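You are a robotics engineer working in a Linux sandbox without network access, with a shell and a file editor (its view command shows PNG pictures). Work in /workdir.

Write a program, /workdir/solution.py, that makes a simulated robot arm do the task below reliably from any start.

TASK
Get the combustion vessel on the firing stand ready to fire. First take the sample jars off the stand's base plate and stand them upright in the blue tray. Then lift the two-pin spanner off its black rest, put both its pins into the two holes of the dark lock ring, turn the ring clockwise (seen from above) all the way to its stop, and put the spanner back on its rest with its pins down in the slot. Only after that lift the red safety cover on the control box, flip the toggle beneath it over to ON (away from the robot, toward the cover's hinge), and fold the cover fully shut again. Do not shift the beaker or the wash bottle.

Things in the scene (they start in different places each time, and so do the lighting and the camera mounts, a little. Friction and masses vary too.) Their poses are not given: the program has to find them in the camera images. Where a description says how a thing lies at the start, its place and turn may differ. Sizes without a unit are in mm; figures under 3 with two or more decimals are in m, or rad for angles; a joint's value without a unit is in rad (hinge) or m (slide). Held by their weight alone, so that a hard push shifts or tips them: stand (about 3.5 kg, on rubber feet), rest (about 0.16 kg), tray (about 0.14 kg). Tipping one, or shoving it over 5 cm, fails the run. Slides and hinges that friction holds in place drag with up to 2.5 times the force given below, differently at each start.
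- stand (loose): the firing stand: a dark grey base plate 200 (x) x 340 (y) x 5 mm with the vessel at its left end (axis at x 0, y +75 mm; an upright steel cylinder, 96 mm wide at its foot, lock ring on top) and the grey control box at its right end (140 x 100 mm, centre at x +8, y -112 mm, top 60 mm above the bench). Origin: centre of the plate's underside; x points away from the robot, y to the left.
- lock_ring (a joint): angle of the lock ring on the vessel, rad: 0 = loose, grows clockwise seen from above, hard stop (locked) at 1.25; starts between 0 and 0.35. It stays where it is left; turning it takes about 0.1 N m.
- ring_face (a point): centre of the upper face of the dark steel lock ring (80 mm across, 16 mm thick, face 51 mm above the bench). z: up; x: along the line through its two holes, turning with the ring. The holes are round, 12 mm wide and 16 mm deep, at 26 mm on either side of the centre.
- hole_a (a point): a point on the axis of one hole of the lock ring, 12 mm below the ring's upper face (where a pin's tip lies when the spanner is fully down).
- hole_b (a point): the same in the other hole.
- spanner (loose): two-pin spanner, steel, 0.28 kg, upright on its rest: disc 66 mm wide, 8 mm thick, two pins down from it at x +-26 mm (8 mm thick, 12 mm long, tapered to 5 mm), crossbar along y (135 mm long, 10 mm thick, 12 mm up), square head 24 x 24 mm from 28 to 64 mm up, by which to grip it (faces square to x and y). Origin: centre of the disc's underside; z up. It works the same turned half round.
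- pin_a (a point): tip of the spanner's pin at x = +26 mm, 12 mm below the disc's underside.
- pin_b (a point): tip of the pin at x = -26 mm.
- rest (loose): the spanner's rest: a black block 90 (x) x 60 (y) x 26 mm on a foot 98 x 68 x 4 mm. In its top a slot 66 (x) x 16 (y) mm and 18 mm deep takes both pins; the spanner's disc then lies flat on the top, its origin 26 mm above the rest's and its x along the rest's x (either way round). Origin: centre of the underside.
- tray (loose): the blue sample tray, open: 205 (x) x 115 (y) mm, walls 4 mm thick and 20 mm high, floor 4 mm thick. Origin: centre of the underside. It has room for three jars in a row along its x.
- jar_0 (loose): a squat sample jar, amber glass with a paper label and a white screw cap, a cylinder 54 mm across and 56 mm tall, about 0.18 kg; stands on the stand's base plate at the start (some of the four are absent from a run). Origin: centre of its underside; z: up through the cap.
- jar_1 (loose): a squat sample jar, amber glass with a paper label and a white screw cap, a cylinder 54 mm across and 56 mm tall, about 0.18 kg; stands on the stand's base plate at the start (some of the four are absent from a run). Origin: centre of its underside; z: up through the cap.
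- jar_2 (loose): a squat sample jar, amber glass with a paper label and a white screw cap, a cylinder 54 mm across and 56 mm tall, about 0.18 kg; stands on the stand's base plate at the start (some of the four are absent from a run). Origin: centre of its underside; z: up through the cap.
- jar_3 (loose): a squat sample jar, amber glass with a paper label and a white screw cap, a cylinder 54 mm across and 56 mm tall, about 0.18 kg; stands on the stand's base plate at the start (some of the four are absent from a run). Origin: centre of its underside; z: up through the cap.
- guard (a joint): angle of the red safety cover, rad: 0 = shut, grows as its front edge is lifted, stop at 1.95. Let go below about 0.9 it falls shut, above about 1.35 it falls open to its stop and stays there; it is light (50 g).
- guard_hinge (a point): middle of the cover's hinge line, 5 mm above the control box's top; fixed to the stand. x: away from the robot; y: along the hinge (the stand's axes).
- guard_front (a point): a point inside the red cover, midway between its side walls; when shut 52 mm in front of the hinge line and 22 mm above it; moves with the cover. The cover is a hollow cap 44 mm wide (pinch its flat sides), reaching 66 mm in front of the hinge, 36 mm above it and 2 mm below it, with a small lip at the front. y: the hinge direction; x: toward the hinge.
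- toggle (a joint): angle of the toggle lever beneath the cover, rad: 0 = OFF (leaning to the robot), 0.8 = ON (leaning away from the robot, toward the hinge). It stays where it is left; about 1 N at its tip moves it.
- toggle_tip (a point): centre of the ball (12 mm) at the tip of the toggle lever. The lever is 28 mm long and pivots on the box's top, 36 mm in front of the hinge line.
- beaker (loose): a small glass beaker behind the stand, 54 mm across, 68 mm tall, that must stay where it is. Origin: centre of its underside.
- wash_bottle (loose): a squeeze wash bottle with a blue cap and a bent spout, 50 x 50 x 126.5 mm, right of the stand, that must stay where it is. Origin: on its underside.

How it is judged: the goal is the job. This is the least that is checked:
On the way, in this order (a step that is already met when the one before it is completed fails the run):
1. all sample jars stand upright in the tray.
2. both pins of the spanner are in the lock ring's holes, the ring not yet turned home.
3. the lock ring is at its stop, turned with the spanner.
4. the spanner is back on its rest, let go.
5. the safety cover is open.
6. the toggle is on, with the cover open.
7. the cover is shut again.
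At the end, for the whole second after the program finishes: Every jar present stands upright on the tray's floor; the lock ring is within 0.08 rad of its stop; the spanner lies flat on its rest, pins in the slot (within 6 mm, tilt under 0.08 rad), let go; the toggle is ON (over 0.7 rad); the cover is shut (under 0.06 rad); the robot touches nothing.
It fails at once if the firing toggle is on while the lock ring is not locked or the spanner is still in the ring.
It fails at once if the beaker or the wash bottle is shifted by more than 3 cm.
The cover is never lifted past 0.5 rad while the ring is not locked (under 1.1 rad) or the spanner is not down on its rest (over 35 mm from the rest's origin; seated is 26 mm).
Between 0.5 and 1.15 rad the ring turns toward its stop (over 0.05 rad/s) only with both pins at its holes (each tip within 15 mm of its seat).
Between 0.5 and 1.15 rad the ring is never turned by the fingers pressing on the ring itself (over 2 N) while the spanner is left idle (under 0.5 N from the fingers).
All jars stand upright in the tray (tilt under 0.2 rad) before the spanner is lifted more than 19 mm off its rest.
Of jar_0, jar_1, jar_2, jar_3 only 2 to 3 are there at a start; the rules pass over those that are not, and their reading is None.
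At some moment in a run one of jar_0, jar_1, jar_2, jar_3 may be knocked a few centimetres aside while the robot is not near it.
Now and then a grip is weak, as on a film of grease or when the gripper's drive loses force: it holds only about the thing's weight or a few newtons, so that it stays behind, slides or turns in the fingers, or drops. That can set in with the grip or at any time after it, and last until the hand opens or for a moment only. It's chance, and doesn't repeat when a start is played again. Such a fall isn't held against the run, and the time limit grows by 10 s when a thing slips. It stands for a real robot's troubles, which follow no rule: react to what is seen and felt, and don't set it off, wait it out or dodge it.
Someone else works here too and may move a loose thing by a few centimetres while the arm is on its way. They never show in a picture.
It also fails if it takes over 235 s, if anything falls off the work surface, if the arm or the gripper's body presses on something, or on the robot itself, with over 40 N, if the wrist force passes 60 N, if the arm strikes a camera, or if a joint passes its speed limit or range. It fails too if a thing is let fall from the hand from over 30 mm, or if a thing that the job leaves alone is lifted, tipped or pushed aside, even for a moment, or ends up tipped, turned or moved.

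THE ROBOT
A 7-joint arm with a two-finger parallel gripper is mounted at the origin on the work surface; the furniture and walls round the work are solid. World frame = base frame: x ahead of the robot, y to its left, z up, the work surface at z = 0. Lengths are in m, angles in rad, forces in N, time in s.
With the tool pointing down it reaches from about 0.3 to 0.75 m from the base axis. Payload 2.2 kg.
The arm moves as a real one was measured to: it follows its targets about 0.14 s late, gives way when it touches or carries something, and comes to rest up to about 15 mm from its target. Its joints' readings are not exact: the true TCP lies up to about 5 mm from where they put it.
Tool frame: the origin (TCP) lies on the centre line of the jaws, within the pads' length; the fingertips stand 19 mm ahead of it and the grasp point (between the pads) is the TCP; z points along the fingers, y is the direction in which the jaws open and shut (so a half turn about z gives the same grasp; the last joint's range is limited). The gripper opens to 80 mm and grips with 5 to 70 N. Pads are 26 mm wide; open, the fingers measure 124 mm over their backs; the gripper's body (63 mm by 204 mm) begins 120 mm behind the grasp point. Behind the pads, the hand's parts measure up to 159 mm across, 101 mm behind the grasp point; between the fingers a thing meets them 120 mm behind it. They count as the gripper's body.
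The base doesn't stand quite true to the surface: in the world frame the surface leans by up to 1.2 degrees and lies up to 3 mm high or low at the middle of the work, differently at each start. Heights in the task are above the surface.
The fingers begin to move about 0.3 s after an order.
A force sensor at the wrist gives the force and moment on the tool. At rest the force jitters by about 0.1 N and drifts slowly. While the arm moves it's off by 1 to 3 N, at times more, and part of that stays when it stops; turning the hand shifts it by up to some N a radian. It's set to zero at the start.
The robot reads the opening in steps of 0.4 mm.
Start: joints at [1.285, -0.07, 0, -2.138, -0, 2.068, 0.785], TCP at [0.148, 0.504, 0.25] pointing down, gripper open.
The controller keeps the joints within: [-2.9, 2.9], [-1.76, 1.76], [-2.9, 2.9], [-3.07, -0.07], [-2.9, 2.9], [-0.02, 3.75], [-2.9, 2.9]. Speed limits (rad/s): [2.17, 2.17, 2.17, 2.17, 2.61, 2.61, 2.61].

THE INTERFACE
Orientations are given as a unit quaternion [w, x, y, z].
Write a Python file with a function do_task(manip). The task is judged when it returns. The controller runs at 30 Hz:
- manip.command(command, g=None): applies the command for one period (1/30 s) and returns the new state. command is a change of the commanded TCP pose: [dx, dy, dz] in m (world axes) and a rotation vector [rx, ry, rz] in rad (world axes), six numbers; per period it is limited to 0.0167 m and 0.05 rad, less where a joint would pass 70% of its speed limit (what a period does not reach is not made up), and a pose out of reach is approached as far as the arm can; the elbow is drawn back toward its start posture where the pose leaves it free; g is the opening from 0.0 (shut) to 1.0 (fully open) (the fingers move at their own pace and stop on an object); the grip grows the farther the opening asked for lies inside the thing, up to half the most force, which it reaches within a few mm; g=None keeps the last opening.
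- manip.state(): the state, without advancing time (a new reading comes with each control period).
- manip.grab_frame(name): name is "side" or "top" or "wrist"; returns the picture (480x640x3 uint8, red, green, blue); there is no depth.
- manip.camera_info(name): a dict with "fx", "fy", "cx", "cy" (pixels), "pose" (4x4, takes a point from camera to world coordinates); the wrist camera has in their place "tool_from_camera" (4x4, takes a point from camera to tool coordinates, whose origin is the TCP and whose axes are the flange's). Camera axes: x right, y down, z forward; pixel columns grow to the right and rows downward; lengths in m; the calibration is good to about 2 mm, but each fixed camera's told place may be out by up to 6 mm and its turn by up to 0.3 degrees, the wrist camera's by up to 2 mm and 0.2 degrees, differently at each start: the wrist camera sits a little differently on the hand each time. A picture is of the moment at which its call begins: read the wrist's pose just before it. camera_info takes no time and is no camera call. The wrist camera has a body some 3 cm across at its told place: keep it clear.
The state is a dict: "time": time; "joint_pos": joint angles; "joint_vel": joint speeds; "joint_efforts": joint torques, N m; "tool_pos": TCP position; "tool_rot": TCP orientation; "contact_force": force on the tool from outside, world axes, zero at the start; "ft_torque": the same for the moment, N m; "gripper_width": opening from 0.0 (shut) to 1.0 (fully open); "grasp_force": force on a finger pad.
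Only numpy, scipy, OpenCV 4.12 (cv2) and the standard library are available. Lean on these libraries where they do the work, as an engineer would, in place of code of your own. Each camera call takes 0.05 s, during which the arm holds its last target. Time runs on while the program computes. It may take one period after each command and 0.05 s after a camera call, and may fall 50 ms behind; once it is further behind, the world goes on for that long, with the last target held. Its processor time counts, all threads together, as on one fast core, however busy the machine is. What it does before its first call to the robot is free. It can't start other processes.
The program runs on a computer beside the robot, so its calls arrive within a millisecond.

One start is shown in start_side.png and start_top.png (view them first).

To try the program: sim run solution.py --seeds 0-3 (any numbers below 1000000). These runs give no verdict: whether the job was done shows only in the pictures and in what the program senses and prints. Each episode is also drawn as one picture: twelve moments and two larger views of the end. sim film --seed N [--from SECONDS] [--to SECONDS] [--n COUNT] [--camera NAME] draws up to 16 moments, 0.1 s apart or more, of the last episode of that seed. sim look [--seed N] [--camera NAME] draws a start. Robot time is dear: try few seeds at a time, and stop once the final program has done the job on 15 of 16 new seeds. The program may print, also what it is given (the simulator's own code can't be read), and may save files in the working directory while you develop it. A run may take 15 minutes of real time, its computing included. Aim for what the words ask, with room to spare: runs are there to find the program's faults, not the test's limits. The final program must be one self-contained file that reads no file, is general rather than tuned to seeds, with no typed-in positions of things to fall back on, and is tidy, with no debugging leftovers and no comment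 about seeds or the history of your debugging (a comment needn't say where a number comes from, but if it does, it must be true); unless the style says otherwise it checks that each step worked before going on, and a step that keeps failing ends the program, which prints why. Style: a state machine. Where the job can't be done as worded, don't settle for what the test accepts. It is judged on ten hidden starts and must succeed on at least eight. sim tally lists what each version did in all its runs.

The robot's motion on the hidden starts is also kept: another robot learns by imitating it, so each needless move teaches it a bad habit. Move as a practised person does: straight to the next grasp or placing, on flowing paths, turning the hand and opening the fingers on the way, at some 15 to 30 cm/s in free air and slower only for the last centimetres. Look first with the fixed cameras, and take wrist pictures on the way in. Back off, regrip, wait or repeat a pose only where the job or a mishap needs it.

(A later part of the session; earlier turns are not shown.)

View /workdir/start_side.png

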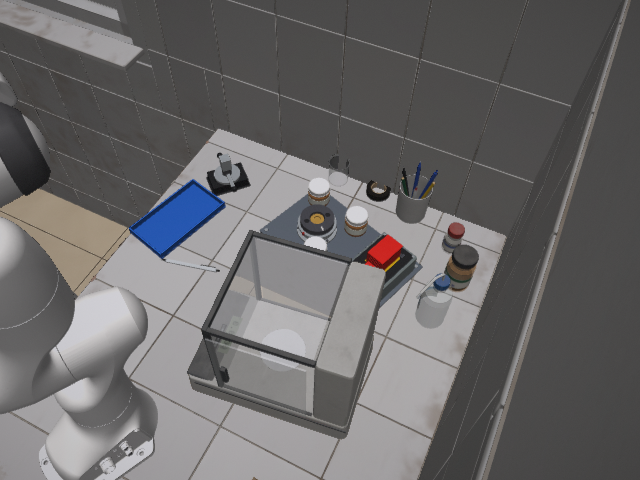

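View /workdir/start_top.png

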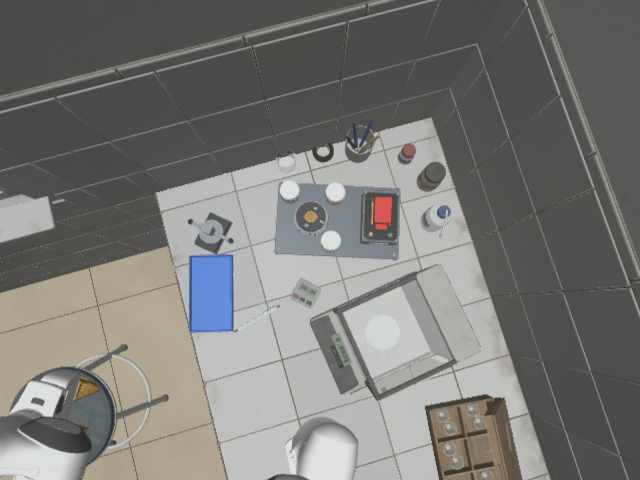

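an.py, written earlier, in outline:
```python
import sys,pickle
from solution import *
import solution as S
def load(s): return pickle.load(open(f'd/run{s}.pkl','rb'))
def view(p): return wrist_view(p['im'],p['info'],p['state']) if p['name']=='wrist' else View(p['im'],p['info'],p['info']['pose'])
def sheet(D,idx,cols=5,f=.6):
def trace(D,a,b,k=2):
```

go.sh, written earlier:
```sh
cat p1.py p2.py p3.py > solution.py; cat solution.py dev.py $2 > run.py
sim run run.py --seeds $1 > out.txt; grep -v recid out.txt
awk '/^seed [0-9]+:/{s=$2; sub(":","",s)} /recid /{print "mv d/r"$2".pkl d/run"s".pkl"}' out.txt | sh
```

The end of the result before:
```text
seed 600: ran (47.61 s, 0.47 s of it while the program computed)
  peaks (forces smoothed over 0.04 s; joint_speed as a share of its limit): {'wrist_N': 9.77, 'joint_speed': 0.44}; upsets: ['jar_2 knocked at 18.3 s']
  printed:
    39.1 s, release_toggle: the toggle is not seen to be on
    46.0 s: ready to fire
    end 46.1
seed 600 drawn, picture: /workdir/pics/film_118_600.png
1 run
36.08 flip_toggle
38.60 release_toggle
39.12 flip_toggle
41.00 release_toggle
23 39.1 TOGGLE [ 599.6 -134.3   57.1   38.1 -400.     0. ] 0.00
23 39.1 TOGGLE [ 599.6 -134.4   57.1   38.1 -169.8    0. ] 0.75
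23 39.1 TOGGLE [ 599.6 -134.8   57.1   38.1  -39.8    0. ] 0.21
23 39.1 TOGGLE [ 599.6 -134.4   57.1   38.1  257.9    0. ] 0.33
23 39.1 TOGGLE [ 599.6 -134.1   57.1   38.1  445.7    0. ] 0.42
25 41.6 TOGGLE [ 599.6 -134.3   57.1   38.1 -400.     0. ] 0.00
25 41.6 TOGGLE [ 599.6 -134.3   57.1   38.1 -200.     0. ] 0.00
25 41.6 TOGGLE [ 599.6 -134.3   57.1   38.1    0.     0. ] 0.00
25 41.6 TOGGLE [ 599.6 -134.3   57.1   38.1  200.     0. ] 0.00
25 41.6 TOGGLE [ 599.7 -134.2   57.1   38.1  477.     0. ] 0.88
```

```bash
cd /workdir && md5sum solution.py && sim run solution.py --seeds 610-613 2>&1 | tail -60
```

```text
de7af00ca3708630df018185c7684c4b  solution.py
seed 610: ran (41.49 s, 0.29 s of it while the program computed)
  peaks (forces smoothed over 0.04 s; joint_speed as a share of its limit): {'wrist_N': 9.29, 'joint_speed': 0.37}
  printed:
    40.1 s: ready to fire
seed 611: ran (44.09 s, 0.29 s of it while the program computed)
  peaks (forces smoothed over 0.04 s; joint_speed as a share of its limit): {'wrist_N': 7.45, 'joint_speed': 0.52}; upsets: ['jar_1 knocked at 30.3 s']
  printed:
    42.7 s: ready to fire
seed 612: ran (50.25 s, 0.37 s of it while the program computed)
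  peaks (forces smoothed over 0.04 s; joint_speed as a share of its limit): {'wrist_N': 6.29, 'joint_speed': 0.5}; upsets: ['jar_2 knocked at 7.7 s']
  printed:
    48.9 s: ready to fire
seed 613: ran (46.78 s, 0.33 s of it while the program computed)
  peaks (forces smoothed over 0.04 s; joint_speed as a share of its limit): {'wrist_N': 5.33, 'joint_speed': 0.51}
  printed:
    34.7 s, flip_toggle: the cover did not stay open
    36.4 s, open_cover: the fingers did not close on the thing
    38.2 s, open_cover: the fingers did not close on the thing
    40.1 s, open_cover: the fingers did not close on the thing
    41.9 s, open_cover: the fingers did not close on the thing
    43.7 s, open_cover: the fingers did not close on the thing
    45.5 s, open_cover: the fingers did not close on the thing
    Stopped: open_cover keeps failing: the fingers did not close on the thing
seed 610 drawn, picture: /workdir/pics/film_122_610.png
seed 611 drawn, picture: /workdir/pics/film_122_611.png
seed 612 drawn, picture: /workdir/pics/film_122_612.png
seed 613 drawn, picture: /workdir/pics/film_122_613.png
4 run
```

```bash
cd /workdir && sim film --seed 613 --from 30.5 --to 38.5 --n 16 --camera wrist; sh go.sh 613 && python3 an.py 613 | grep -iE "cover|toggle"
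```

```text
picture: /workdir/pics/part_2_613.png
seed 613: ran (48.23 s, 0.38 s of it while the program computed)
  peaks (forces smoothed over 0.04 s; joint_speed as a share of its limit): {'wrist_N': 6.18, 'joint_speed': 0.51}
  printed:
    18.1 s, insert_spanner: the grip is weak
    36.0 s, flip_toggle: the cover did not stay open
    37.7 s, open_cover: the fingers did not close on the thing
    39.5 s, open_cover: the fingers did not close on the thing
    41.4 s, open_cover: the fingers did not close on the thing
    43.2 s, open_cover: the fingers did not close on the thing
    45.0 s, open_cover: the fingers did not close on the thing
    46.8 s, open_cover: the fingers did not close on the thing
    Stopped: open_cover keeps failing: the fingers did not close on the thing
    end 46.8
seed 613 drawn, picture: /workdir/pics/film_123_613.png
1 run
29.48 reach_cover
32.17 open_cover
35.50 flip_toggle
36.02 open_cover
37.68 open_cover
39.52 open_cover
41.35 open_cover
43.18 open_cover
44.98 open_cover
0 0.0 COVER [655.1 -80.1  65.  195.    0.    0. ] 1.00
19 31.1 COVER [644.9 -80.4  63.2 207.2   0.    0. ] 0.44
19 31.1 COVER [624.7 -79.5  62.6 508.4   0.    0. ] 0.00
20 31.7 COVER [645.7 -79.9  58.7 203.5   0.    0. ] 0.67
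20 31.7 COVER [640.7 -80.9  58.6 203.5   0.    0. ] 0.92
21 32.1 COVER [641.3 -79.5  62.  197.7   0.    0. ] 0.89
22 36.0 COVER [ 641.3  -80.    62.   197.7 1936.4    0. ] 0.43
22 36.0 COVER [641.3 -79.5  62.  197.7   0.    0. ] 0.00
22 36.0 COVER [641.3 -79.5  62.  197.7 400.    0. ] 0.00
22 36.0 COVER [641.3 -79.5  62.  197.7 800.    0. ] 0.00
22 36.0 COVER [ 641.3  -80.3   62.   197.7 1148.3    0. ] 0.18
22 36.0 COVER [ 641.4  -79.9   61.9  197.7 1783.     0. ] 0.28
```

```bash
cd /workdir && python3 -c "
from an import *
D=load(613); sheet(D,range(19,25),3,.9); trace(D,31.5,37.7,3)"; grep -n "def track" -B1 -A28 p3.py; grep -n "def wrist_view" -A22 p1.py p2.py
```

View /workdir/pics/a.png

```text
31.50 reach_co 0 [586.6  29.  144.9 285.6  -7.4  -0.2] [  5.2 -36.1   0.1 -24.3   3.5   0.2] [ 0.5  1.3 -0.7] 0.00 w63.8 g64.0 F0.0
31.60 reach_co 0 [587.4   4.  145.2 271.3  -8.   -0.1] [  6.6 -32.6  -0.2 -23.6   5.1   0.1] [0.9 0.4 0.9] -0.00 w63.8 g64.0 F0.0
31.75 reach_co 0 [588.6 -29.6 147.5 248.7 -10.9  -0.5] [  7.4 -20.7  -2.5 -15.    9.    0.5] [-0.  -1.1  0.9] 0.00 w63.8 g64.0 F0.0
31.85 reach_co 0 [590.1 -44.4 148.8 238.7 -10.8   0. ] [  6.2 -20.6  -3.8 -14.9   9.6  -0. ] [-0.3  0.1  0.4] 0.00 w63.8 g64.0 F0.0
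31.95 reach_co 0 [592.4 -58.4 147.3 229.4  -7.2  -0.4] [  2.8 -17.9  -3.7 -14.    6.5   0.4] [-0.1 -0.5  0.4] -0.02 w63.8 g64.0 F0.0
32.05 reach_co 0 [594.2 -69.7 143.9 220.9  -2.4  -1.2] [ -0.6 -14.7  -4.6 -11.9   2.1   1.2] [0.2 0.4 0.2] -0.01 w63.8 g64.0 F0.0
32.20 open_cov 0 [594.  -83.4 138.9 211.5   3.5   0. ] [-1.8 -6.3 -6.9 -7.5 -3.5 -0. ] [ 0.3 -0.3 -0.1] -0.00 w63.8 g64.0 F0.0
32.30 open_cov 0 [592.6 -88.3 135.5 205.9   7.1   2.5] [ -0.7  -2.  -10.9  -4.9  -7.1  -2.5] [ 0.1 -0.3  0.6] -0.01 w63.8 g64.0 F0.0
32.40 open_cov 0 [593.6 -90.3 130.2 202.4   5.7   1.6] [ -1.5   0.7 -14.4  -3.6  -5.7  -1.6] [ 0.2 -0.6  1. ] -0.01 w63.8 g64.0 F0.0
32.50 open_cov 0 [594.1 -89.9 121.8 202.5   2.7  -0.3] [ -1.9   0.6 -15.7  -4.8  -2.7   0.3] [0.1 0.1 1.1] -0.02 w63.8 g64.0 F0.0
32.60 open_cov 0 [592.7 -88.6 111.3 202.7   2.5  -0.1] [ -0.5  -0.7 -15.3  -5.1  -2.5   0.1] [-0.   0.7  0.1] 0.00 w63.8 g64.0 F0.0
32.70 open_cov 0 [591.8 -88.5 101.5 201.1   2.6   0.4] [  0.5  -0.8 -13.1  -3.4  -2.6  -0.4] [ 0.2  0.  -0.2] -0.00 w63.8 g64.0 F0.0
32.80 open_cov 0 [592.  -89.6  93.1 198.3   1.2   0.1] [ 0.2  0.3 -8.  -0.7 -1.2 -0.1] [ 0.2  0.4 -0.3] 0.01 w63.8 g43.4 F0.0
32.90 open_cov 0 [592.2 -90.2  86.6 197.3   1.2   0.1] [ 0.1  0.9 -1.6  0.3 -1.2 -0.1] [ 0.  -0.5 -0.6] -0.01 w63.8 g43.4 F0.0
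33.00 open_cov 0 [592.3 -89.4  83.7 198.2   1.6   1.3] [-0.   0.1  1.3 -0.5 -1.6 -1.3] [ 0.1  0.3 -0.6] -0.00 w63.8 g43.4 F0.0
33.10 open_cov 0 [592.8 -88.7  83.7 199.1  -0.    2. ] [-0.6 -0.6  1.3 -1.4  0.  -2. ] [-0.   0.1 -0. ] 0.01 w57.9 g43.4 F0.0
33.20 open_cov 0 [593.  -88.9  83.7 198.5  -1.1   2.4] [-0.8 -0.4  1.2 -0.9  1.1 -2.4] [-0.   0.2  0.1] 0.00 w48.4 g43.4 F0.0
33.30 open_cov 1 [593.2 -87.5  83.6 199.5  -1.6   4.5] [-0.9 -1.8  1.3 -1.8  1.6 -4.5] [-0.1  0.3  0.2] -0.01 w44.0 g43.4 F0.1
33.40 open_cov 1 [593.1 -87.6  83.6 198.9  -1.8   5.3] [-0.9 -1.7  1.4 -1.3  1.8 -5.3] [0.  0.6 0.3] -0.02 w43.6 g43.4 F3.5
33.50 open_cov 1 [593.1 -87.6  83.6 198.5  -2.1   6.1] [-0.3 -1.6  2.6 -0.9  2.1 -6.1] [-0.   0.9  0.3] -0.01 w43.6 g43.4 F4.1
33.60 open_cov 1 [593.2 -87.6  83.7 198.2  -2.6   6.9] [ 1.  -1.3  5.2 -0.5  2.6 -6.9] [-0.1  1.  -0.5] -0.02 w43.6 g43.4 F4.2
33.70 open_cov 1 [593.4 -87.6  84.3 197.9  -3.8   7.4] [ 3.4 -0.8  8.9 -0.3  3.8 -7.4] [-0.6  0.8 -1.8] -0.05 w43.6 g43.4 F4.2
33.80 open_cov 1 [594.2 -87.4  86.1 198.   -4.5   8.3] [ 6.9 -0.2 12.6 -0.3  4.5 -8.3] [-1.2  0.4 -2.4] -0.09 w43.6 g43.4 F4.4
33.90 open_cov 1 [596.5 -86.9  90.8 198.9  -2.6  10.6] [ 10.7   0.6  13.9  -1.2   2.6 -10.6] [-1.7  0.2 -2.2] -0.11 w43.6 g43.4 F4.6
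34.00 open_cov 1 [601.  -86.   97.9 200.7  -2.4  12.6] [ 14.4   1.3  12.4  -3.    2.4 -12.6] [-2.3 -0.6 -2.2] -0.09 w43.6 g43.4 F4.8
34.10 open_cov 1 [607.8 -84.6 106.2 200.8  -8.2  12.1] [ 17.4   1.9   8.3  -3.1   8.2 -12.1] [ 0.4 -1.1 -3.2] -0.10 w43.6 g43.4 F4.6
34.20 open_cov 1 [615.9 -83.  113.2 201.3 -13.3  10.1] [ 20.2   2.4   3.5  -3.6  13.3 -10.1] [-1.1 -1.3 -1.8] -0.08 w43.6 g43.4 F4.2
34.30 open_cov 1 [624.1 -81.4 117.5 201.4 -10.4   9.9] [22.8  3.  -0.8 -3.8 10.4 -9.9] [-2.5 -2.3  0. ] -0.08 w43.6 g43.4 F4.1
34.40 open_cov 1 [635.  -79.3 120.3 201.3  -9.8  10.2] [ 21.9   2.9  -5.6  -3.6   9.8 -10.2] [-2.1 -1.5  1.9] -0.10 w43.6 g43.4 F4.2
34.50 open_cov 1 [646.9 -77.  120.3 201.5 -13.3   9.4] [18.4  2.3 -9.1 -3.9 13.3 -9.4] [-1.1 -1.4  2.3] -0.10 w43.6 g43.4 F4.2
34.60 open_cov 1 [657.1 -75.  117.9 201.7 -16.6   8.6] [ 14.6   1.6 -10.5  -4.   16.6  -8.6] [-0.4 -1.4  3.2] -0.09 w43.6 g43.4 F4.3
34.70 open_cov 1 [665.5 -73.4 114.2 201.7 -18.3   8.2] [ 10.7   0.9 -10.3  -4.1  18.3  -8.2] [-0.3 -0.9  3.3] -0.09 w43.6 g43.4 F4.4
34.80 open_cov 1 [671.9 -72.2 110.1 201.5 -19.2   8.1] [ 6.9  0.2 -8.7 -3.9 19.2 -8.1] [ 1.1 -0.7  3.4] -0.11 w43.6 g43.4 F4.5
34.90 open_cov 1 [676.3 -71.3 106.6 201.5 -19.6   7.9] [ 3.8 -0.4 -6.5 -3.8 19.6 -7.9] [ 0.9 -0.7  2.8] -0.11 w43.6 g43.4 F4.6
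35.00 open_cov 1 [678.8 -70.9 104.3 201.5 -19.5   7.7] [ 1.6 -0.8 -4.4 -3.8 19.5 -7.7] [ 0.6 -0.4  2.8] -0.10 w43.6 g43.4 F4.6
35.10 open_cov 1 [679.7 -70.7 103.4 201.5 -19.    7.5] [ 0.6 -1.  -3.5 -3.8 19.  -7.5] [ 0.4 -0.4  2.5] -0.10 w43.6 g43.4 F4.5
35.20 open_cov 1 [679.5 -70.7 103.8 201.7 -16.7   7.2] [ 0.2 -0.  -0.3 -4.1 16.7 -7.2] [-0.  -1.1  0.4] -0.06 w43.6 g64.0 F4.5
35.30 open_cov 1 [679.3 -70.7 104.  202.7 -15.2   6.7] [ 0.4  0.  -0.6 -5.  15.2 -6.7] [ 0.7 -1.2 -0.2] -0.04 w43.6 g64.0 F4.5
35.40 open_cov 1 [679.3 -70.7 104.  202.8 -15.1   6.8] [ 0.4  0.  -0.6 -5.1 15.1 -6.8] [ 0.7 -1.   0. ] -0.04 w43.6 g64.0 F4.5
35.50 open_cov 1 [679.  -69.8 103.8 203.5 -14.2   8.5] [ 0.8 -0.9 -0.4 -5.9 14.2 -8.5] [ 0.1  0.1 -0.1] -0.00 w49.6 g64.0 F0.0
35.60 flip_tog 0 [678.7 -68.7 103.7 203.9 -13.1   9.8] [-1.2 -2.5 -0.5 -6.2 13.1 -9.8] [0.2 0.3 0.3] 0.01 w59.1 g64.0 F0.0
35.70 flip_tog 0 [677.8 -69.8 103.5 202.1 -10.    8.1] [-8.3 -3.  -1.2 -4.5 10.  -8.1] [0.4 0.3 0. ] -0.00 w63.4 g64.0 F0.0
35.80 flip_tog 0 [676.7 -72.  102.8 199.7  -6.8   5.7] [-20.3  -3.6  -2.   -2.    6.8  -5.7] [ 0.8 -0.3  1.1] -0.01 w63.8 g64.0 F0.0
35.90 flip_tog 0 [670.1 -74.6  99.1 197.2   1.4   5.8] [-30.2  -4.5  -0.1   0.5  -1.4  -5.8] [1.6 0.3 0.3] -0.01 w63.8 g64.0 F0.0
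36.05 open_cov 0 [650.2 -79.9  95.3 190.3   5.9   3.2] [-22.3  -1.8   1.    7.4  -5.9  -3.2] [ 0.2  0.3 -1.2] 0.00 w63.8 g64.0 F0.0
36.15 open_cov 0 [636.  -82.3  96.7 185.6   4.9   2. ] [-11.7  -0.2  -1.5  12.1  -4.9  -2. ] [0.6 0.2 0.3] -0.00 w63.8 g64.0 F0.0
36.25 open_cov 0 [625.1 -83.3  96.7 183.5   1.9   0.1] [-8.  -0.8 -3.8 14.2 -1.9 -0.1] [-0.7  0.5  0.8] -0.01 w63.8 g64.0 F0.0
36.35 open_cov 0 [618.5 -83.1  94.7 186.2   1.1  -0.5] [-10.7  -2.9  -4.7  11.4  -1.1   0.5] [ 0.3  0.8 -0.1] -0.00 w63.8 g64.0 F0.0
36.45 open_cov 0 [612.6 -83.9  90.6 190.9   0.4  -0.7] [-13.2  -3.9  -3.3   6.8  -0.4   0.7] [0.9 0.3 0.1] 0.01 w63.8 g64.0 F0.0
36.55 open_cov 0 [603.9 -86.7  86.4 193.4   2.    0.1] [-10.   -2.2  -0.9   4.2  -2.   -0.1] [ 0.5  0.1 -0. ] -0.00 w63.8 g43.4 F0.0
36.65 open_cov 0 [595.9 -89.4  85.1 194.2   2.8   1. ] [-3.6  0.  -0.1  3.5 -2.8 -1. ] [-0.6  0.1 -0.3] 0.01 w63.8 g43.4 F0.0
36.75 open_cov 0 [591.6 -89.9  86.1 195.1   0.4   0.6] [ 0.6  0.6 -1.1  2.6 -0.4 -0.6] [-0.3 -0.2  0.2] -0.01 w63.8 g43.4 F0.0
36.85 open_cov 0 [590.3 -88.7  86.7 197.3  -2.   -0. ] [ 1.9 -0.6 -1.7  0.4  2.   0. ] [-0.2  0.   0.1] -0.01 w63.0 g43.4 F0.0
36.95 open_cov 0 [590.3 -87.9  86.6 199.   -2.1  -0.1] [ 1.9 -1.4 -1.6 -1.3  2.1  0.1] [-0.1  0.5 -0.1] -0.00 w54.7 g43.4 F0.0
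37.05 open_cov 0 [590.2 -88.3  86.6 198.8  -2.   -0.4] [ 2.  -1.  -1.6 -1.1  2.   0.4] [0.1 0.  0. ] -0.00 w46.0 g43.4 F0.0
37.15 open_cov 1 [590.1 -89.   86.6 198.   -1.9  -0.7] [ 2.1 -0.3 -1.6 -0.4  1.9  0.7] [ 0.1  0.2 -0. ] 0.01 w43.6 g43.4 F0.0
37.25 open_cov 1 [590.1 -89.2  86.5 197.9  -1.8  -0.8] [ 2.1 -0.1 -1.6 -0.3  1.8  0.8] [ 0.  -0.  -0.1] 0.01 w43.6 g43.4 F0.0
37.35 open_cov 1 [590.1 -89.   86.5 198.4  -1.8  -0.8] [ 2.1 -0.3 -1.6 -0.7  1.8  0.8] [0.1 0.1 0.1] -0.00 w43.6 g43.4 F0.0
37.45 open_cov 1 [590.2 -88.9  86.5 198.7  -1.8  -0.8] [ 2.1 -0.4 -1.6 -1.   1.8  0.8] [ 0.1  0.1 -0.1] 0.01 w43.6 g43.4 F0.0
37.55 open_cov 1 [590.1 -89.   86.5 198.7  -1.8  -0.8] [ 2.1 -0.3 -1.6 -1.   1.8  0.8] [ 0.2  0.1 -0.1] -0.01 w43.6 g43.4 F0.0
37.65 open_cov 1 [590.1 -89.1  86.5 198.8  -1.8  -0.8] [ 2.1 -0.2 -1.6 -1.1  1.8  0.8] [ 0.  -0.  -0.1] -0.00 w43.6 g43.4 F0.0
145-    @staticmethod
146:    def track(view, model, guess, enough=0.6, height_error=0.006):
147-        """The thing's pose, at the guess or else within some cm of it; None if not clearly seen."""
148-        if view.share_in_sight(model, guess) < 0.05:
149-            return None
150-        freedom = pose(0.01, 0.01, height_error, 0.1)
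151-        best = view.refine(model, guess, freedom)
152-        if best.score < 0.88:
153-            rough = view.search(model, guess, 0.07, np.arange(-0.3, 0.31, 0.15), 0.003)[0]
154-            moved = view.refine(model, rough.pose, freedom)
155-            if moved.score > best.score + 0.05:
156-                best = moved
157-        return best.pose if best.score > enough else None
158-
159-    def see_ring(self, view):
160-        """Measure the ring; the rest of the stand and the jars on it move along with it."""
161-        in_full_view = view.share_in_sight(RING, self.ring) > 0.85  # else its height is not to be trusted
162-        freedom, reaches = pose(0.005, 0.005, 0.005 * in_full_view, 0.1), (6, 3, 2.5)
163-        match = Match(None, 0.0)
164-        if self.ring_measured:
165-            match = view.refine(ring_model(view, self.ring), self.ring, freedom, reaches)
166-        boss = view.search(BRASS_BOSS, self.ring, 0.07)[0] if match.score < 0.85 else None
167-        if boss and boss.score > 0.5:
168-            model, turn = ring_model(view, boss.pose), 0.3 if self.ring_measured else 0.9
169-            rough = view.search(model, boss.pose, 0.006, np.arange(-turn, turn + 0.01, 0.1))[0]
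170-            match = best_of([match, view.refine(model, rough.pose, freedom, reaches)])
171-        if match.score < 0.58:
172-            return False
173-        ring = match.pose
174-        if in_full_view and match.score > self.best_ring_score:
p1.py:354:def wrist_view(image, info, state):
p1.py-355-    hand = hand_pose(state)
p1.py-356-    view = View(image, info, matrix(hand) @ FLIP @ info["tool_from_camera"], hand)
p1.py-357-    view.hide(finger_solids(state["gripper_width"] * MAX_OPENING), hand)
p1.py-358-    return view
p1.py-359-
p1.py-360-
p1.py-361-def ring_model(view, at):
p1.py-362-    """The ring's model, toned by the colour that its face has in this picture."""
p1.py-363-    rgb, seen = view.sample(view.project(np.vstack([disc(0.024), disc(0.034)]), at)[None])
p1.py-364-    colour = np.median(rgb[seen], axis=0) if seen.any() else np.zeros(3, np.float32)
p1.py-365-    return RING._replace(tone=likeness(colour))
p1.py-366-
p1.py-367-
p1.py-368-def find_caps(view, near, reach):
p1.py-369-    """Caps of jars at the height of a guess: evenly white discs that have a clear outline or,
p1.py-370-    against the pale bench, are brighter than the bench and all round them."""
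p1.py-371-    bench = np.percentile(whiteness(view.image[::8, ::8]), 85)
p1.py-372-    inside = np.vstack([disc(radius, z=JAR_HEIGHT) for radius in (0.006, 0.012, 0.018)])
p1.py-373-    caps = []
p1.py-374-    for rough, score in view.search(CAP, near, reach, count=8):
p1.py-375-        if score < 0.4:
p1.py-376-            break
--
p2.py:160:    def wrist_view(self):
p2.py-161-        state = self.manip.state()
p2.py-162-        return wrist_view(self.manip.grab_frame("wrist"), self.manip.camera_info("wrist"), state)
p2.py-163-
p2.py-164-    def top_view(self):
p2.py-165-        info = self.manip.camera_info("top")
p2.py-166-        return View(self.manip.grab_frame("top"), info, info["pose"])
```

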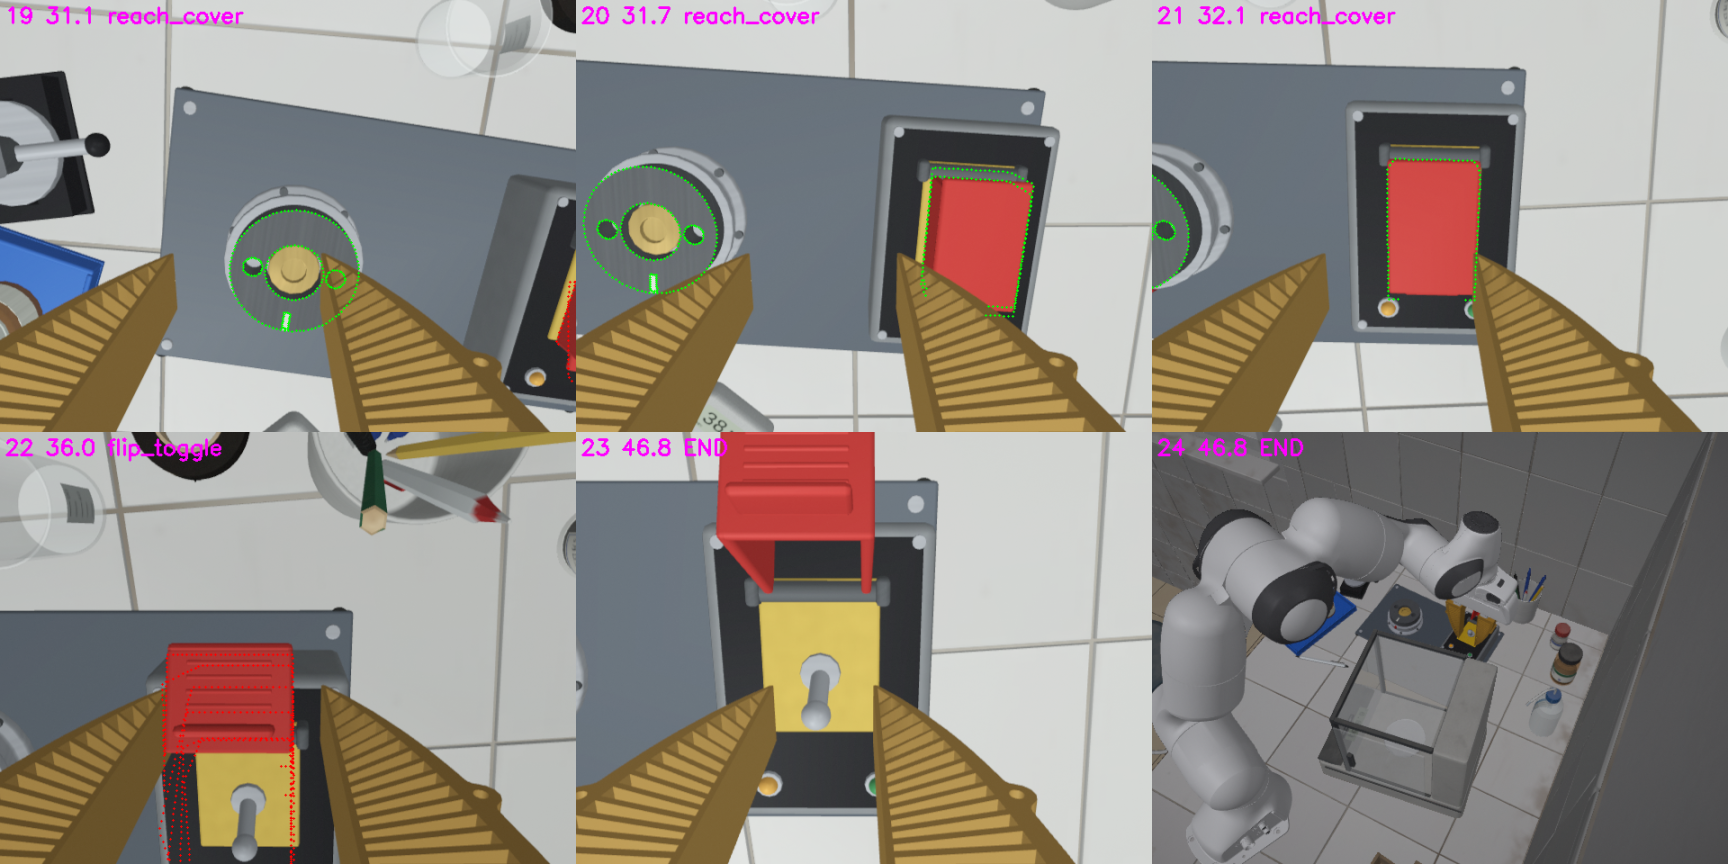

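```bash
cd /workdir && cat > t_cov.py <<'E'
from an import *
import glob,re,time
def overlaps(view,model,poses,level):
    seen=view.hidden[::2,::2]==0
    marked=(model.tone(np.float32(view.image[::2,::2]))>level)&seen
    shapes=np.zeros((len(poses),)+marked.shape,np.uint8)
    for sh,at in zip(shapes,poses):
        cv2.fillConvexPoly(sh,cv2.convexHull(np.int32(view.project(np.vstack(model.solids),at)/2)),1)
    shapes=(shapes>0)&seen
    marked&=shapes.any(axis=0)
    return (shapes&marked).sum(axis=(1,2))/np.maximum((shapes|marked).sum(axis=(1,2)),1)
A=np.linspace(0,COVER_STOP,14)
for s in (5,6,7,8,9,11,12,13,14,100,103,406,501,600,613):
    D=load(s); h=None
    for i,p in enumerate(D['pics']):
        C=[x for x in p['fits'] if x[0]=='COVER']
        if p['phase']=='reach_cover' and C and max(c[2] for c in C)>.6: h=max(C,key=lambda c:c[2])[1]
        elif h is not None and p['name']=='wrist' and p['phase'] in('flip_toggle','release_toggle','close_cover','END'):
            v=view(p); t=time.time(); o=overlaps(v,COVER,[h+pose(pitch=a) for a in A],80); t=time.time()-t
            f=v.refine(COVER,h+pose(pitch=A[o.argmax()]),pose(.003,.002,.002,pitch=.2))
            print(s,i,p['phase'][:6],'%.2f'%A[o.argmax()],(o*100).astype(int),'%.2f/%.2f'%(f.pose[4],f.score),((f.pose-h)[:3]*1e3).round(1),'%.0fms'%(t*1e3))
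E
python3 t_cov.py
```

```text
5 21 flip_t 1.95 [ 9  9  9  9 14 19 24 29 32 36 41 50 62 93] 1.95/0.93 [ 1.6 -0.5  0.4] 8ms
5 22 releas 1.95 [ 0  0  0  1  7 12 17 21 27 32 38 46 63 91] 1.96/0.86 [ 1.   0.7 -3.1] 8ms
5 23 close_ 0.00 [95 90 77 68 62 56 49 41 33 24 14  4  1  1] 0.06/0.98 [ 0.2  0.  -2.3] 7ms
5 25 END 0.00 [96 90 77 68 62 55 48 41 32 24 14  3  0  0] 0.06/0.98 [ 0.3 -0.  -2.1] 8ms
6 26 flip_t 1.95 [ 7  7  7  7 12 17 22 26 29 34 41 50 63 94] 1.96/0.90 [-0.  -0.3 -0.4] 10ms
6 27 releas 1.95 [ 0  0  0  1  6 11 15 20 23 28 33 39 62 85] 1.95/0.80 [-0.1  0.1 -1.7] 6ms
6 28 close_ 0.00 [93 88 75 66 60 53 47 39 31 23 13  3  0  0] 0.09/0.96 [-2.   0.1 -2.6] 7ms
6 30 END 0.00 [93 88 75 66 60 54 47 40 32 23 13  3  0  0] 0.09/0.96 [-2.1  0.  -2.5] 10ms
7 21 flip_t 1.95 [ 8  8  8  8 13 19 24 28 32 36 42 51 64 97] 1.93/0.93 [ 2.  -0.4 -0.1] 10ms
7 22 releas 1.95 [ 0  0  0  1  6 11 15 19 23 27 32 38 62 86] 1.93/0.75 [ 1.2 -0.1 -1. ] 6ms
7 23 close_ 0.00 [93 89 76 67 61 55 48 41 32 24 14  3  0  0] 0.12/0.99 [-1.9 -0.2 -3.5] 6ms
7 25 END 0.00 [92 89 76 67 60 54 48 40 32 24 14  3  0  0] 0.11/0.99 [-2.  -0.3 -3.6] 6ms
8 33 flip_t 1.95 [ 7  7  6  7 12 18 22 26 30 33 40 48 60 93] 1.97/0.90 [0.9 0.3 0.9] 10ms
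8 34 releas 1.95 [ 0  0  0  1  5  9 13 17 21 25 30 35 59 85] 1.94/0.78 [ 1.9  0.7 -1.1] 7ms
8 35 close_ 0.00 [94 93 80 69 62 56 49 41 34 25 15  4  0  0] 0.10/0.96 [-0.5  0.2 -2.4] 5ms
8 37 END 0.00 [94 93 80 68 63 56 49 41 33 25 15  4  0  0] 0.10/0.96 [-0.5  0.1 -2.7] 5ms
9 28 flip_t 1.95 [ 8  7  8  7 13 18 23 27 30 34 41 50 64 94] 1.96/0.90 [-0.5  0.1 -0.5] 7ms
9 29 releas 1.95 [ 0  0  0  1  6 11 15 19 23 27 32 37 61 86] 1.95/0.77 [ 0.4  0.6 -1.8] 7ms
9 30 close_ 0.00 [95 91 78 67 61 55 47 40 32 23 14  3  0  0] 0.10/0.99 [-1.7  0.  -2.2] 7ms
9 32 END 0.00 [95 90 78 67 61 55 47 40 32 24 14  3  0  0] 0.10/0.99 [-1.7 -0.  -2.4] 7ms
11 34 flip_t 1.95 [10 10 10 10 15 21 26 30 34 37 44 54 68 93] 1.87/0.98 [ 3.8  0.1 -4.9] 14ms
11 35 releas 1.95 [ 0  0  0  1  6 10 15 19 23 27 32 38 61 87] 1.92/0.78 [ 1.7  0.5 -1.5] 8ms
11 36 close_ 0.00 [96 90 78 67 62 55 48 40 33 24 14  3  0  0] 0.12/0.99 [-1.8  0.4 -2.7] 7ms
11 38 END 0.00 [94 91 78 67 62 56 48 41 33 24 14  3  0  0] 0.12/0.99 [-1.7  0.3 -3.2] 6ms
12 21 flip_t 0.00 [75 73 72 70 63 56 52 47 44 42 34 24 11  1] 0.02/0.68 [-1.8  0.1  1.2] 10ms
12 22 flip_t 1.95 [ 8  9  9  8 14 19 23 27 31 36 43 53 66 97] 1.92/0.95 [ 1.8 -0.4 -0.3] 12ms
12 23 releas 1.95 [ 0  0  0  2  7 12 16 20 24 29 34 39 65 88] 1.92/0.76 [ 1.3 -0.2 -0.3] 5ms
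12 24 close_ 1.95 [ 0  0  1  2  3  6 10 13 16 20 25 43 64 75] 1.91/0.84 [ 1.6 -0.2 -1.8] 4ms
12 25 close_ 0.00 [92 89 76 66 61 54 47 40 32 23 13  3  0  0] 0.11/0.99 [-1.8  0.3 -2.9] 3ms
12 27 END 0.00 [94 88 76 66 60 54 47 40 32 23 14  3  0  0] 0.01/0.73 [ 0.8 -0.3  0.3] 5ms
13 26 flip_t 1.95 [ 6  6  6  6 11 16 21 25 28 32 39 48 61 92] 1.98/0.90 [ 0.1 -0.2 -0. ] 8ms
13 27 releas 1.95 [ 0  0  0  1  5  9 14 18 22 26 31 36 59 85] 1.95/0.80 [ 1.2 -0.1 -2.4] 5ms
13 28 close_ 0.00 [95 91 78 69 63 56 49 41 33 25 15  4  1  0] 0.09/0.99 [-0.6  0.  -2.9] 6ms
13 30 END 0.00 [93 89 77 68 62 55 48 40 33 24 14  3  0  0] 0.09/0.99 [-0.7  0.  -2.9] 12ms
501 27 flip_t 1.95 [ 8  7  8  8 13 17 23 27 30 34 41 49 62 93] 1.96/0.97 [ 1.4  0.  -0.1] 11ms
501 28 releas 1.95 [ 0  0  0  1  5 10 14 18 22 26 31 36 61 86] 1.93/0.79 [ 2.1 -0.2 -1.6] 9ms
501 29 close_ 0.00 [95 92 79 69 63 56 49 41 33 25 15  4  1  1] 0.09/0.99 [-0.5  0.1 -2.8] 6ms
501 31 END 0.00 [96 91 78 69 62 56 49 41 33 24 15  4  1  1] 0.10/0.99 [-0.5  0.1 -2.8] 9ms
600 22 flip_t 1.95 [ 7  7  7  7 12 18 22 27 30 34 41 49 62 92] 1.96/0.93 [ 1.2 -0.3  0.1] 6ms
600 23 releas 1.95 [ 0  0  0  1  5 10 14 19 23 27 33 39 59 86] 1.97/0.68 [ 0.3 -0.   0.1] 5ms
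600 24 flip_t 1.95 [ 0  0  0  1  5  9 14 18 22 27 32 38 59 86] 1.97/0.69 [ 0.2 -0.   0. ] 6ms
600 25 releas 1.95 [ 0  0  0  1  5  9 14 18 21 25 30 36 60 84] 1.96/0.68 [ 0.6  0.  -0.4] 9ms
600 26 close_ 0.00 [93 92 80 70 64 57 50 42 34 26 16  4  1  1] 0.11/0.99 [-0.3 -0.  -4. ] 16ms
600 28 END 0.00 [94 92 80 70 63 57 50 42 34 25 15  4  0  0] 0.11/0.99 [-0.3 -0.  -3.9] 13ms
613 22 flip_t 1.95 [ 6  6  6  6 11 17 22 26 30 33 39 47 59 91] 1.94/0.43 [ 0.2 -0.4  0. ] 8ms
613 23 END 1.95 [ 0  0  0  1  3  5  8 11 14 16 21 40 65 75] 1.96/0.77 [ 2.6  0.8 -1.9] 6ms
```

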